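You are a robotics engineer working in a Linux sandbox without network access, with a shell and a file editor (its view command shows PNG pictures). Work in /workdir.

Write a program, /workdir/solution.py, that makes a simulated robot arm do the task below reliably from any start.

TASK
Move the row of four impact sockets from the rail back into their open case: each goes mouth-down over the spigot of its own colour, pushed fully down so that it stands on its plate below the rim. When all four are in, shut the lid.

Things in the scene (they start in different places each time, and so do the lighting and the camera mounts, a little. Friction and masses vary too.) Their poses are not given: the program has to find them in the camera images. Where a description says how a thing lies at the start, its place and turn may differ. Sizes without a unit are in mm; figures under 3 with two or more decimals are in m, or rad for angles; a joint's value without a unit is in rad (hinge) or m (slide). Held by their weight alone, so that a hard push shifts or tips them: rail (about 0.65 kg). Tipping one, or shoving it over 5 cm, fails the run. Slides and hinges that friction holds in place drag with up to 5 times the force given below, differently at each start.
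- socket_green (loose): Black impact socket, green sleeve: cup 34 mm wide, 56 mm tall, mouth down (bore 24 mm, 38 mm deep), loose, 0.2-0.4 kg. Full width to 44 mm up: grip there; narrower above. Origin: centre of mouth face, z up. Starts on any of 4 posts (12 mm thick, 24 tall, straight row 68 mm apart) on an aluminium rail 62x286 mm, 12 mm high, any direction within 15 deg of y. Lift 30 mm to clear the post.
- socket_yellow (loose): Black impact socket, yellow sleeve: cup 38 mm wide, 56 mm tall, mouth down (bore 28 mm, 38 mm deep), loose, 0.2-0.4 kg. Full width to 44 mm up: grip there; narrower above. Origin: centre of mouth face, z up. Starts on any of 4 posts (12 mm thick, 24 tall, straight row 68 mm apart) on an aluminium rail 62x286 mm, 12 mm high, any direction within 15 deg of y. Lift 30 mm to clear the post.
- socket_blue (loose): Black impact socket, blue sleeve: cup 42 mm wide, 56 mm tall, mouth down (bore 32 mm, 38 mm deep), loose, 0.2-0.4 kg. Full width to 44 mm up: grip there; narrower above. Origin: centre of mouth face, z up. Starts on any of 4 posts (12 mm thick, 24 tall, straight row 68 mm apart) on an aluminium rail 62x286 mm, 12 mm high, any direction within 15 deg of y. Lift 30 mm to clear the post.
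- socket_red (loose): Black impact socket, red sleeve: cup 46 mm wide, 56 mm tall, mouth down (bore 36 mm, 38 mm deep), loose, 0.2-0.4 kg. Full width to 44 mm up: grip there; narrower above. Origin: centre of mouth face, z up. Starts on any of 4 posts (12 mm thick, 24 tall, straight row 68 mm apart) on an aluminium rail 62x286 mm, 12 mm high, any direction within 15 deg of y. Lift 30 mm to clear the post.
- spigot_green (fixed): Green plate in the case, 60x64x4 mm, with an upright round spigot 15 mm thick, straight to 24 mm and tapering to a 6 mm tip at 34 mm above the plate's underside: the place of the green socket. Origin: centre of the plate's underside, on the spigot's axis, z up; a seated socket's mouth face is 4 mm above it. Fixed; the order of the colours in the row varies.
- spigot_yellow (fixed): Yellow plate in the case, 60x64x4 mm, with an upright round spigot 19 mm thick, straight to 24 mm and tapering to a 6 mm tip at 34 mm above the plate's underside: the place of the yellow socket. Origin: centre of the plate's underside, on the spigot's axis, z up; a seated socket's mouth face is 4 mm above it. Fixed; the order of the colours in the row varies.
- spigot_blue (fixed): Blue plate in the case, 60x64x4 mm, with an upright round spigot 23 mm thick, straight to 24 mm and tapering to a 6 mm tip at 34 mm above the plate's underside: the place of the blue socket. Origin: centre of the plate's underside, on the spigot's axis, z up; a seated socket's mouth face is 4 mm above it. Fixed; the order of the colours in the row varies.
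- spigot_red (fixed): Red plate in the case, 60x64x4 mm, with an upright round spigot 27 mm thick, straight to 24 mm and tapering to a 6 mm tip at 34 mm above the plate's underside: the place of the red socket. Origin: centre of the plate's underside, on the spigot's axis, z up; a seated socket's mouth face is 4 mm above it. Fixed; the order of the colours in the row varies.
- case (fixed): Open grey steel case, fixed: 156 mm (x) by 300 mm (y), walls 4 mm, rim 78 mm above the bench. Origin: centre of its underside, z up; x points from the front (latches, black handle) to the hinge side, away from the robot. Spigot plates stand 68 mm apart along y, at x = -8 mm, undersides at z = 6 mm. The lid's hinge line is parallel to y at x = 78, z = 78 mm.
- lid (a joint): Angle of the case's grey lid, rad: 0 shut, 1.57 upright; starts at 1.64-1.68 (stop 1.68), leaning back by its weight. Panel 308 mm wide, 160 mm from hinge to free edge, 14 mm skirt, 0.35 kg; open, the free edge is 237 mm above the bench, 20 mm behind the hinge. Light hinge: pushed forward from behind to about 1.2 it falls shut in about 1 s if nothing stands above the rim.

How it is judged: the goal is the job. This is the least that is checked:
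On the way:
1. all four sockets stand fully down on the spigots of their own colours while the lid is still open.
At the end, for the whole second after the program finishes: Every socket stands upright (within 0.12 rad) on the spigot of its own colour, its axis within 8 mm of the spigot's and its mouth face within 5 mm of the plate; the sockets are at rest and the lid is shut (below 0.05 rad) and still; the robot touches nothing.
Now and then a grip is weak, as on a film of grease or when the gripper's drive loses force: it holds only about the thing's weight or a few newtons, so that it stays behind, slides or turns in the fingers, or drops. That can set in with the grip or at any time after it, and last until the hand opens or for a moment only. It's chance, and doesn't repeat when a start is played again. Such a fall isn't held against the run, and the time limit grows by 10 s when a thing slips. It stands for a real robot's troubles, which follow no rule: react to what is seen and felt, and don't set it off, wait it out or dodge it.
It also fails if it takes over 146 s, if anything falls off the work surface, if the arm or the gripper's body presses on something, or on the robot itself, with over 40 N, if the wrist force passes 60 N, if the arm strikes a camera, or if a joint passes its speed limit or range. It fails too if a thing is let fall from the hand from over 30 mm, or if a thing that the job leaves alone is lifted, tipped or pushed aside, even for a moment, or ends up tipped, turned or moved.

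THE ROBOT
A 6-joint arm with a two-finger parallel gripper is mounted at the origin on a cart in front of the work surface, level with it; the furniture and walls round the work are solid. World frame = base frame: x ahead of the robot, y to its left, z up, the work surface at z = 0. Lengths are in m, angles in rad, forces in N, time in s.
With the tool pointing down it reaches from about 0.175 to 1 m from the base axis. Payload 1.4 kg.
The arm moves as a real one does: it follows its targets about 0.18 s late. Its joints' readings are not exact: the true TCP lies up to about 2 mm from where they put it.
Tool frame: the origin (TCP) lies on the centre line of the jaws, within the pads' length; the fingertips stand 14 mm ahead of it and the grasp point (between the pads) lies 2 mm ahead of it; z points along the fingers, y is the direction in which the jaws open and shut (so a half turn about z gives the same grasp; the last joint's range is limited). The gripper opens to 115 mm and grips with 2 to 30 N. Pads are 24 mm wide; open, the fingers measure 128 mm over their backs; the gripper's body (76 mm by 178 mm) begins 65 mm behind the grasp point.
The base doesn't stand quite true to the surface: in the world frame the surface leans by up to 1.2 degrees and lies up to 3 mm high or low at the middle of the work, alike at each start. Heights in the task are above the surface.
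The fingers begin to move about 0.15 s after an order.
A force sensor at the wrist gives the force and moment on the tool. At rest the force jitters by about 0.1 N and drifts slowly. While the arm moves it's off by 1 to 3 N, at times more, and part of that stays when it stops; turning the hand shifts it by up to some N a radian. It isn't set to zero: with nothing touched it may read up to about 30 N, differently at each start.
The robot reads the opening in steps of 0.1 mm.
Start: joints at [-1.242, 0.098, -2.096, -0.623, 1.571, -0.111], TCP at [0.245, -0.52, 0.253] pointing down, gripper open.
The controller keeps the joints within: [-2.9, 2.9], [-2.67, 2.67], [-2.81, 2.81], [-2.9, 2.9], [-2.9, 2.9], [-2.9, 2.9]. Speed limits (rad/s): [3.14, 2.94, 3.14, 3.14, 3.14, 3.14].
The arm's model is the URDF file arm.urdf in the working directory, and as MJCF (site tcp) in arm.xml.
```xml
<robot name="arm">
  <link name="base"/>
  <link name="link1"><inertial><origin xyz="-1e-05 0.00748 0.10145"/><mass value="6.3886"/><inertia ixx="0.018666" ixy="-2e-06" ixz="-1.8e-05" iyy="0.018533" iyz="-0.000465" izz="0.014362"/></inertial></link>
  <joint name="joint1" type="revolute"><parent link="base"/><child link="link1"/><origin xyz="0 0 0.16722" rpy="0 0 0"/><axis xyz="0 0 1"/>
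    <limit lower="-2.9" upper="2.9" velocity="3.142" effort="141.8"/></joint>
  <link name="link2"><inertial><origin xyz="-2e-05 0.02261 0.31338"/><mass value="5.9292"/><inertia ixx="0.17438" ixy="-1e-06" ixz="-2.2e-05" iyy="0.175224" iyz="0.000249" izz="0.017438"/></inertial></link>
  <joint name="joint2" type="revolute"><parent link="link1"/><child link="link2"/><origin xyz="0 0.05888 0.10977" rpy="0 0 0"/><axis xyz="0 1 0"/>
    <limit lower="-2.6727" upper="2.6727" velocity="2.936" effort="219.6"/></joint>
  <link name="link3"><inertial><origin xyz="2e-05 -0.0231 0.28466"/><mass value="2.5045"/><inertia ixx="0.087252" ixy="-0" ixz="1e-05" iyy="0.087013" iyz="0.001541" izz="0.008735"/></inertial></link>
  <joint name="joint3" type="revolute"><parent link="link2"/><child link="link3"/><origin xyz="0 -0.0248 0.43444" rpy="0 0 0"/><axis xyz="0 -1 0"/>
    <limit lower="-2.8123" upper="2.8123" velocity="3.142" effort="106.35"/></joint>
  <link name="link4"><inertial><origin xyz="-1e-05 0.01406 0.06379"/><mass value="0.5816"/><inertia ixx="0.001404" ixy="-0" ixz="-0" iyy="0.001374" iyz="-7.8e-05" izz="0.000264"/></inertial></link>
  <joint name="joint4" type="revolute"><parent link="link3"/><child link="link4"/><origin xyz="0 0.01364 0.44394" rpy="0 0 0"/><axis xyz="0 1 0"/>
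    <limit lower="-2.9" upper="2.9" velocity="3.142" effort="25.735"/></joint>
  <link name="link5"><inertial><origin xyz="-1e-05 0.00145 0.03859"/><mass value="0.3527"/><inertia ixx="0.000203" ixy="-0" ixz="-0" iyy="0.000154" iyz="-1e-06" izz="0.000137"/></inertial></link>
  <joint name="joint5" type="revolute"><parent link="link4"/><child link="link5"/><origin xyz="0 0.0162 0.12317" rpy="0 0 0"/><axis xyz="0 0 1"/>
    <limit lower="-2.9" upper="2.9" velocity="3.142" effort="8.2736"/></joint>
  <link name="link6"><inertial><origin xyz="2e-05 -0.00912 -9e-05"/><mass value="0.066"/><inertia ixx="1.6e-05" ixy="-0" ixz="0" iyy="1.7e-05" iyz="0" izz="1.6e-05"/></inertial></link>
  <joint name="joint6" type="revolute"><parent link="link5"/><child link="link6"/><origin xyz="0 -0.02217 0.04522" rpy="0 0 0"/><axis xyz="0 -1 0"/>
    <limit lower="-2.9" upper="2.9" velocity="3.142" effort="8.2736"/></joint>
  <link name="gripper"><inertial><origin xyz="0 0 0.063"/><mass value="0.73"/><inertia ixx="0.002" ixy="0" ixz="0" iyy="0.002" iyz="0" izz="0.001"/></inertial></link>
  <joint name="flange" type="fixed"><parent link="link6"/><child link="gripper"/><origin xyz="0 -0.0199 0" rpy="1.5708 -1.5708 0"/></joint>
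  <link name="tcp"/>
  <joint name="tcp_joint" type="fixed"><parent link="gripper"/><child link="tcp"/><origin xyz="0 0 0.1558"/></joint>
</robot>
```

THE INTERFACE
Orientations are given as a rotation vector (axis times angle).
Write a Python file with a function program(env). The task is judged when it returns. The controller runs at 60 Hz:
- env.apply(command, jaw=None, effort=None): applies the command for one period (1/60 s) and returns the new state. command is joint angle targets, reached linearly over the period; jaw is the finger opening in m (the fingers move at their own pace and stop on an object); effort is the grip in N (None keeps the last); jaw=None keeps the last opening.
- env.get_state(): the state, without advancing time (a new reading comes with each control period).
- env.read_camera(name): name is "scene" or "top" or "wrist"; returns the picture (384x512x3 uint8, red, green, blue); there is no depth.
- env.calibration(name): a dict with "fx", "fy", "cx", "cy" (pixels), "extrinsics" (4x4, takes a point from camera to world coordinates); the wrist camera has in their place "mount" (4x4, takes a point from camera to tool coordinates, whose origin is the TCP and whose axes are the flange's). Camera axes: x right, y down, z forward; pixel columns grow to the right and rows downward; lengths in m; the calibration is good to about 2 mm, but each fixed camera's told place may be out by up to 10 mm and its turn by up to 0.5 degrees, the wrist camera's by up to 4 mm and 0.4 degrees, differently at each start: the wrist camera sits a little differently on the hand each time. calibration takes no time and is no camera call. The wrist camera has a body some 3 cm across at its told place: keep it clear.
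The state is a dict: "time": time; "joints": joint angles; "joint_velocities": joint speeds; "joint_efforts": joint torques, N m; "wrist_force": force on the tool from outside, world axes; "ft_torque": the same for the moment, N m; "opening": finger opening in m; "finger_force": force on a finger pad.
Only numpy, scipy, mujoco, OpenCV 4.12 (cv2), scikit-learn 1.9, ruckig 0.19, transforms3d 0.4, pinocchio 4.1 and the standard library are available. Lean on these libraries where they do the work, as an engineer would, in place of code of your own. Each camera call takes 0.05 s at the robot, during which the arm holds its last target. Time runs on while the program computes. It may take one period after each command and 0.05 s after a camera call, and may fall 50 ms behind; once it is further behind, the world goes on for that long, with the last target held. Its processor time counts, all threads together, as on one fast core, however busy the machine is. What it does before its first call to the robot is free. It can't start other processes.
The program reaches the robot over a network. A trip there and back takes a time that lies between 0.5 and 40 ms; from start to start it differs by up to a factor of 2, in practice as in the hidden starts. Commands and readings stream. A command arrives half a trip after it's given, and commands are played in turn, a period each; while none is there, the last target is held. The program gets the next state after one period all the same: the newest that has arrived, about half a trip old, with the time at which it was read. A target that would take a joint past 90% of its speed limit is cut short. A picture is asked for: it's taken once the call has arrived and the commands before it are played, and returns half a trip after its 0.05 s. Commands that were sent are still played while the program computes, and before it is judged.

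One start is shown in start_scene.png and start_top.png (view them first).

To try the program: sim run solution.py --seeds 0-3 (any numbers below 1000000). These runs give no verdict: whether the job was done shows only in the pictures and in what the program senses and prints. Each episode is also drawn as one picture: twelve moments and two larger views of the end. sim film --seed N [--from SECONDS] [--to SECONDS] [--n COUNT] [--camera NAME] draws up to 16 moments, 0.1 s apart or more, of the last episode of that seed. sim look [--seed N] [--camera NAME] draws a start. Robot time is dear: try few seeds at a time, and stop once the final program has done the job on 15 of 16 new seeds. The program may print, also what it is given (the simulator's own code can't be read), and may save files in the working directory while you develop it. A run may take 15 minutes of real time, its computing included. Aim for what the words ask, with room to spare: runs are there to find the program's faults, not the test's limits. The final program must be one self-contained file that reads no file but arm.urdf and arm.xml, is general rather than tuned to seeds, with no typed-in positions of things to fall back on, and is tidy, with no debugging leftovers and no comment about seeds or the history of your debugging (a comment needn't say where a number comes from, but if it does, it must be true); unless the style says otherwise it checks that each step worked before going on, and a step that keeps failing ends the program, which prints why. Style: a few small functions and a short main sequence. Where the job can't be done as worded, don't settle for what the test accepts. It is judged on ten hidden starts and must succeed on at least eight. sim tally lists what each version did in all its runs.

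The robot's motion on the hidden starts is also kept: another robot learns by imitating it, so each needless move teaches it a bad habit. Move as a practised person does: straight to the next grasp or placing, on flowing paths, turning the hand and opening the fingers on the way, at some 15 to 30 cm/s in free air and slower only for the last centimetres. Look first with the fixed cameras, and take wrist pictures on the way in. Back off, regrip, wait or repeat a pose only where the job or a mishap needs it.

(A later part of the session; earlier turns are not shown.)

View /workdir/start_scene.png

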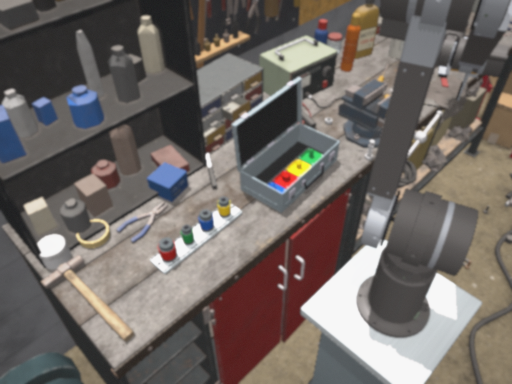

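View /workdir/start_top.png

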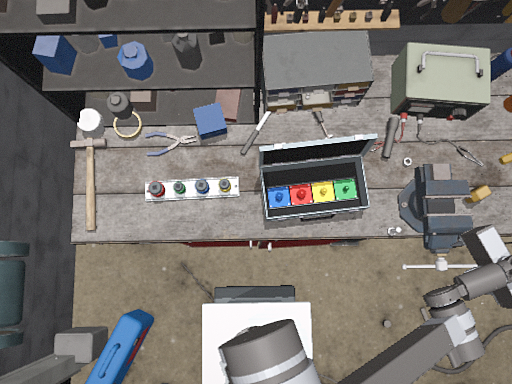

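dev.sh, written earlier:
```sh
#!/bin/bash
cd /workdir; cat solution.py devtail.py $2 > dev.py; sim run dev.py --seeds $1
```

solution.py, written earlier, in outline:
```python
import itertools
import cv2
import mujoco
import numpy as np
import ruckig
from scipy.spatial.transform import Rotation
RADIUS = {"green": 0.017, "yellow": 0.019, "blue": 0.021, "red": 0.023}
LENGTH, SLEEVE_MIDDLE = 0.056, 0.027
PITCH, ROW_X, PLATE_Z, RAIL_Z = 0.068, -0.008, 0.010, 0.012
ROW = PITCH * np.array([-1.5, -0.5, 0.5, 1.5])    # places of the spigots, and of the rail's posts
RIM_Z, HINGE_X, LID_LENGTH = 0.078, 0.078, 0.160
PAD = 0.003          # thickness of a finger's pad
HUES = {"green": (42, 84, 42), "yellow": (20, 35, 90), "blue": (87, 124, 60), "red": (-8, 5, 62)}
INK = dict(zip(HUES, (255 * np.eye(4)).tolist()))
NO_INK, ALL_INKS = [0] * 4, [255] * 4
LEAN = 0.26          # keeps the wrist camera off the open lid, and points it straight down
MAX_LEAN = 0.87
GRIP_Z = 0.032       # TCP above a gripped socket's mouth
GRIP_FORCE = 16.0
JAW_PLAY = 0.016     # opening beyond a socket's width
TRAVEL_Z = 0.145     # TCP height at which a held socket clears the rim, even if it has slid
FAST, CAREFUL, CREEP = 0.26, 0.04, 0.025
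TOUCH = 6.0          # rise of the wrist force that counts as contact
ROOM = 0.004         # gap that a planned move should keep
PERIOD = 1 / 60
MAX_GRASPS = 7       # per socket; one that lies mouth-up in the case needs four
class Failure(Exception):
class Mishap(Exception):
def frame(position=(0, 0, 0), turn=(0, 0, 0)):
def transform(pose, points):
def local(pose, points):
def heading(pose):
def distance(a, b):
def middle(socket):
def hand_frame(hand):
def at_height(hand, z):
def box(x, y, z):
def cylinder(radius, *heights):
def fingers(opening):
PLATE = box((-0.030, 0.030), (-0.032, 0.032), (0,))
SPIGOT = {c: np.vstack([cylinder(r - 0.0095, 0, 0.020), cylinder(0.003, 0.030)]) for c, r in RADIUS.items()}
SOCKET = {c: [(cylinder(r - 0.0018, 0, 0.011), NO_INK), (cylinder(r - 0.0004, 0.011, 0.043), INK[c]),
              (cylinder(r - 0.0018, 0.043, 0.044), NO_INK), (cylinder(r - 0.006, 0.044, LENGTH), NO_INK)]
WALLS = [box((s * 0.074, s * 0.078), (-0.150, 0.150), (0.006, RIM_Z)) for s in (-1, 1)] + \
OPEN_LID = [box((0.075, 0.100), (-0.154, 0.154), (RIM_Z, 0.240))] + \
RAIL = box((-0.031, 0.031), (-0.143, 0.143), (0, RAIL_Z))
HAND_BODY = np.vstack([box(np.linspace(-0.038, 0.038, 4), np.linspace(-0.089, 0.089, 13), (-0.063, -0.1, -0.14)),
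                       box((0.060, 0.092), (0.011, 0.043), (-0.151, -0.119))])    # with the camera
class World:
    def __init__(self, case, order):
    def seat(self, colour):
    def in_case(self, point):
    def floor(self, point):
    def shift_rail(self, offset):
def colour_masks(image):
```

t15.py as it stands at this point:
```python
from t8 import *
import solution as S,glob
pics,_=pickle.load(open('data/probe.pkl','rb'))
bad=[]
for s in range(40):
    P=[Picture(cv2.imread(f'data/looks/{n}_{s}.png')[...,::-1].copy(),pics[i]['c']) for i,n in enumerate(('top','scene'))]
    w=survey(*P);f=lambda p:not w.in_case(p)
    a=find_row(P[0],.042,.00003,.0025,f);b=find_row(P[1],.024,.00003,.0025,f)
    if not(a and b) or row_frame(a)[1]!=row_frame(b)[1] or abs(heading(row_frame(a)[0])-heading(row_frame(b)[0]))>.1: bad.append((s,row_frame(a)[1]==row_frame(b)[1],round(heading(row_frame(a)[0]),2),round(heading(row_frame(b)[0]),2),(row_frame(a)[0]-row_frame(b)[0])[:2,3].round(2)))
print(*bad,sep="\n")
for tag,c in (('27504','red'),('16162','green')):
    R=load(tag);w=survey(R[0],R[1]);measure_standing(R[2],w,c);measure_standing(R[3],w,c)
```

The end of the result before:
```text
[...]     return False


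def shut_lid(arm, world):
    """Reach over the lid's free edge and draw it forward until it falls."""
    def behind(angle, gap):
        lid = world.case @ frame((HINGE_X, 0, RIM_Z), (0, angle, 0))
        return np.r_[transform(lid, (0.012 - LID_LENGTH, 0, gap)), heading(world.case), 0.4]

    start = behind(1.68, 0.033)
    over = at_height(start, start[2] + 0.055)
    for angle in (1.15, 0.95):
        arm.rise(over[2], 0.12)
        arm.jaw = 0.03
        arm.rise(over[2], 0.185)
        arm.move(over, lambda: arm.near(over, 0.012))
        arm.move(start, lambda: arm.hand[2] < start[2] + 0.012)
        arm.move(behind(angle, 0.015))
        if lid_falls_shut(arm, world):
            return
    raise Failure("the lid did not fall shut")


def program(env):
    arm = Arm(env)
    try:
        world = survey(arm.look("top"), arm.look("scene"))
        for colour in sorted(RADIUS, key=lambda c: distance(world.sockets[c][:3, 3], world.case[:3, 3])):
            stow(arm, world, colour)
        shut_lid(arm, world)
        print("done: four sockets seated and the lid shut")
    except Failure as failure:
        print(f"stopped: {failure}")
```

```bash
cd /workdir && grep -v '#DEV' dev_solution.py > solution.py && awk 'length>118{print FILENAME": "FNR": "length": "$0}' solution.py; python -m pyflakes solution.py 2>&1 | head; wc -l solution.py; cat dev.sh devtail.py; sim tally | tail -20
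```

```text
solution.py: 433: 124:     ends = [(RADIUS[colour] - 0.0018, np.linspace(0.001, 0.007, 6)), (RADIUS[colour] - 0.006, np.linspace(0.049, 0.055, 6))]
solution.py: 516: 121:             return np.mean(np.minimum(np.abs(picture.sample(pixels[0]) - picture.sample(pixels[1])).sum(1), 90) * inside)
solution.py: 543: 120:         return np.maximum(np.hypot(points[:, 0], points[:, 1]) - radius, np.abs(points[:, 2] - height / 2) - height / 2)
solution.py: 559: 121:         gaps += [to_cylinder(local(pose, points), RADIUS[c], LENGTH) for c, pose in world.sockets.items() if c != ignore]
solution.py: 672: 120:             following[3:] = (bearing, -0.78) if abs(bearing) < np.pi / 2 else (bearing - np.pi * np.sign(bearing), 0.78)
solution.py: 690: 129:         legs = [np.linspace(a, b, 3 + int(distance(a, b) / 0.04 + abs(a[3] - b[3]) / 0.3))[1:] for a, b in zip(poses, poses[1:])]
solution.py: 779: 121:         """Finish the way to above a goal, sinking gently, until the hand is near and slow enough for a sharp picture."""
1063 solution.py
#!/bin/bash
cd /workdir; cat solution.py devtail.py $2 > dev.py; sim run dev.py --seeds $1

# ---- dev wrapper
import pickle as _p, os as _os, traceback as _tb
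np.set_printoptions(precision=4,suppress=True,linewidth=200)
class _Rec:
    def __init__(s,env): s.env=env; s.log=[]; s.pics=[]; s.hook=None
    def get_state(s): return s.env.get_state()
    def calibration(s,n): return s.env.calibration(n)
    def apply(s,q,jaw=None,effort=None):
        if s.hook: jaw,effort=s.hook(s,q,jaw,effort)
        st=s.env.apply(q,jaw,effort); s.log.append((np.array(q),jaw,st)); return st
    def read_camera(s,n):
        a=s.env.get_state(); im=s.env.read_camera(n); s.pics.append(dict(n=n,im=im,a=a,b=s.env.get_state(),c=s.env.calibration(n))); return im
_program=program
def program(env):
    r=_Rec(env); r.hook=globals().get('HOOK')
    try: _program(r)
    except Exception:
        print(_tb.format_exc())
        for k in range(3):
            for _ in range(40): r.apply(r.log[-1][0])
            r.read_camera('wrist')
        r.read_camera('top'); r.read_camera('scene')
    tag='%05d'%(abs(int(r.pics[0]['c']['extrinsics'][:3,3].sum()*1e7))%100000)
    print('TAG',tag,'end',r.env.get_state()['time'])
    _p.dump((r.pics,r.log),open('data/run_%s.pkl'%tag,'wb'))
versions 1-1: 2 runs
version 2, probe.py: 1 runs, on seeds 0; peak wrist force 1 N, highest fall 0 mm, largest shift of a thing to be left alone 0 mm
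version 3, dev.py: 1 runs, on seeds 0; peak wrist force 20 N, highest fall 0 mm, largest shift of a thing to be left alone 0 mm
version 4, dev.py: 4 runs, on seeds 1-4; peak wrist force 44 N, highest fall 5 mm, largest shift of a thing to be left alone 0 mm
version 5, dev.py: 4 runs, on seeds 5-8; peak wrist force 20 N, highest fall 642 mm, largest shift of a thing to be left alone 4 mm
version 6, dev.py: 4 runs, on seeds 1-2,4,33; peak wrist force 17 N, highest fall 0 mm, largest shift of a thing to be left alone 0 mm
version 7, dev.py: 4 runs, on seeds 10-13; peak wrist force 63 N, highest fall 664 mm, largest shift of a thing to be left alone 2 mm
version 8, dev.py: 4 runs, on seeds 14-17; peak wrist force 35 N, highest fall 85 mm, largest shift of a thing to be left alone 6 mm
version 9, dev.py: 2 runs, on seeds 14-15; peak wrist force 5 N, highest fall 0 mm, largest shift of a thing to be left alone 0 mm
version 10, dev.py: 4 runs, on seeds 14-15,20-21; peak wrist force 30 N, highest fall 0 mm, largest shift of a thing to be left alone 0 mm
version 11, dev.py: 2 runs, on seeds 22-23; peak wrist force 20 N, highest fall 0 mm, largest shift of a thing to be left alone 0 mm
version 12, dev.py: 2 runs, on seeds 24-25; peak wrist force 53 N, highest fall 3 mm, largest shift of a thing to be left alone 0 mm
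version 13, dev.py: 1 runs, on seeds 24; peak wrist force 29 N, highest fall 0 mm, largest shift of a thing to be left alone 0 mm
The program as it stands hasn't run.
```

```bash
cd /workdir && cat > tidy.py <<'EOF'
s=open('dev_solution.py').read()
def rep(a,b):
    global s
    assert s.count(a)==1,a
    s=s.replace(a,b)
rep("""np.linspace(0.001, 0.007, 6)), (RADIUS[colour] - 0.006,""","""np.linspace(0.001, 0.007, 6)),
            (RADIUS[colour] - 0.006,""")
rep("""            return np.mean(np.minimum(np.abs(picture.sample(pixels[0]) - picture.sample(pixels[1])).sum(1), 90) * inside)
""","""            change = np.abs(picture.sample(pixels[0]) - picture.sample(pixels[1])).sum(1)
            return np.mean(np.minimum(change, 90) * inside)
""")
rep("""        return np.maximum(np.hypot(points[:, 0], points[:, 1]) - radius, np.abs(points[:, 2] - height / 2) - height / 2)
""","""        x, y, z = points.T
        return np.maximum(np.hypot(x, y) - radius, np.abs(z - height / 2) - height / 2)
""")
rep("""RADIUS[c], LENGTH) for c, pose in world.sockets.items() if c != ignore]""","""RADIUS[c], LENGTH)
                 for c, pose in world.sockets.items() if c != ignore]""")
rep("""            following[3:] = (bearing, -0.78) if abs(bearing) < np.pi / 2 else (bearing - np.pi * np.sign(bearing), 0.78)
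""","""            outward = abs(bearing) < np.pi / 2
            following[3:] = (bearing, -0.78) if outward else (bearing - np.pi * np.sign(bearing), 0.78)
""")
rep("""/ 0.3))[1:] for a, b in zip(poses, poses[1:])]""","""/ 0.3))[1:]
                for a, b in zip(poses, poses[1:])]""")
rep("Finish the way to above a goal, sinking gently, until the hand is near and slow enough for a sharp picture.","Head for a goal, sinking gently, until the hand is near and slow enough for a sharp picture.")
open('dev_solution.py','w').write(s)
EOF
python tidy.py && grep -v '#DEV' dev_solution.py > solution.py && awk 'length>118' solution.py; python -c "import solution" && python - <<'EOF'
import ast,re
s=open('/workdir/solution.py').read()
t=ast.parse(s)
names=[n.name for n in ast.walk(t) if isinstance(n,(ast.FunctionDef,ast.ClassDef))]+[x.id for n in t.body if isinstance(n,ast.Assign) for tt in n.targets for x in ast.walk(tt) if isinstance(x,ast.Name)]
print([n for n in names if len(re.findall(r'\b'+n+r'\b',s))<2])
EOF
time sim run solution.py --seeds 100-103
```

```text
['program']
seed 100: ran (34.01 s, 0.16 s of it while the program computed)
  peaks (forces smoothed over 0.04 s; joint_speed as a share of its limit): {'wrist_N': 21.14, 'joint_speed': 0.41}
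  printed:
    done: four sockets seated and the lid shut
seed 101: ran (38.15 s)
  peaks (forces smoothed over 0.04 s; joint_speed as a share of its limit): {'wrist_N': 21.11, 'joint_speed': 0.38}
  printed:
    done: four sockets seated and the lid shut
seed 102: ran (34.39 s, 0.12 s of it while the program computed)
  peaks (forces smoothed over 0.04 s; joint_speed as a share of its limit): {'wrist_N': 17.61, 'joint_speed': 0.4}
  printed:
    done: four sockets seated and the lid shut
seed 103: ran (33.52 s)
  peaks (forces smoothed over 0.04 s; joint_speed as a share of its limit): {'wrist_N': 16.01, 'joint_speed': 0.38}
  printed:
    done: four sockets seated and the lid shut
seed 100 drawn, picture: /workdir/pics/film_39_100.png
seed 101 drawn, picture: /workdir/pics/film_39_101.png
seed 102 drawn, picture: /workdir/pics/film_39_102.png
seed 103 drawn, picture: /workdir/pics/film_39_103.png
4 run

real	1m22.226s
user	0m0.037s
sys	0m0.009s
```

View /workdir/pics/film_39_100.png

View /workdir/pics/film_39_101.png

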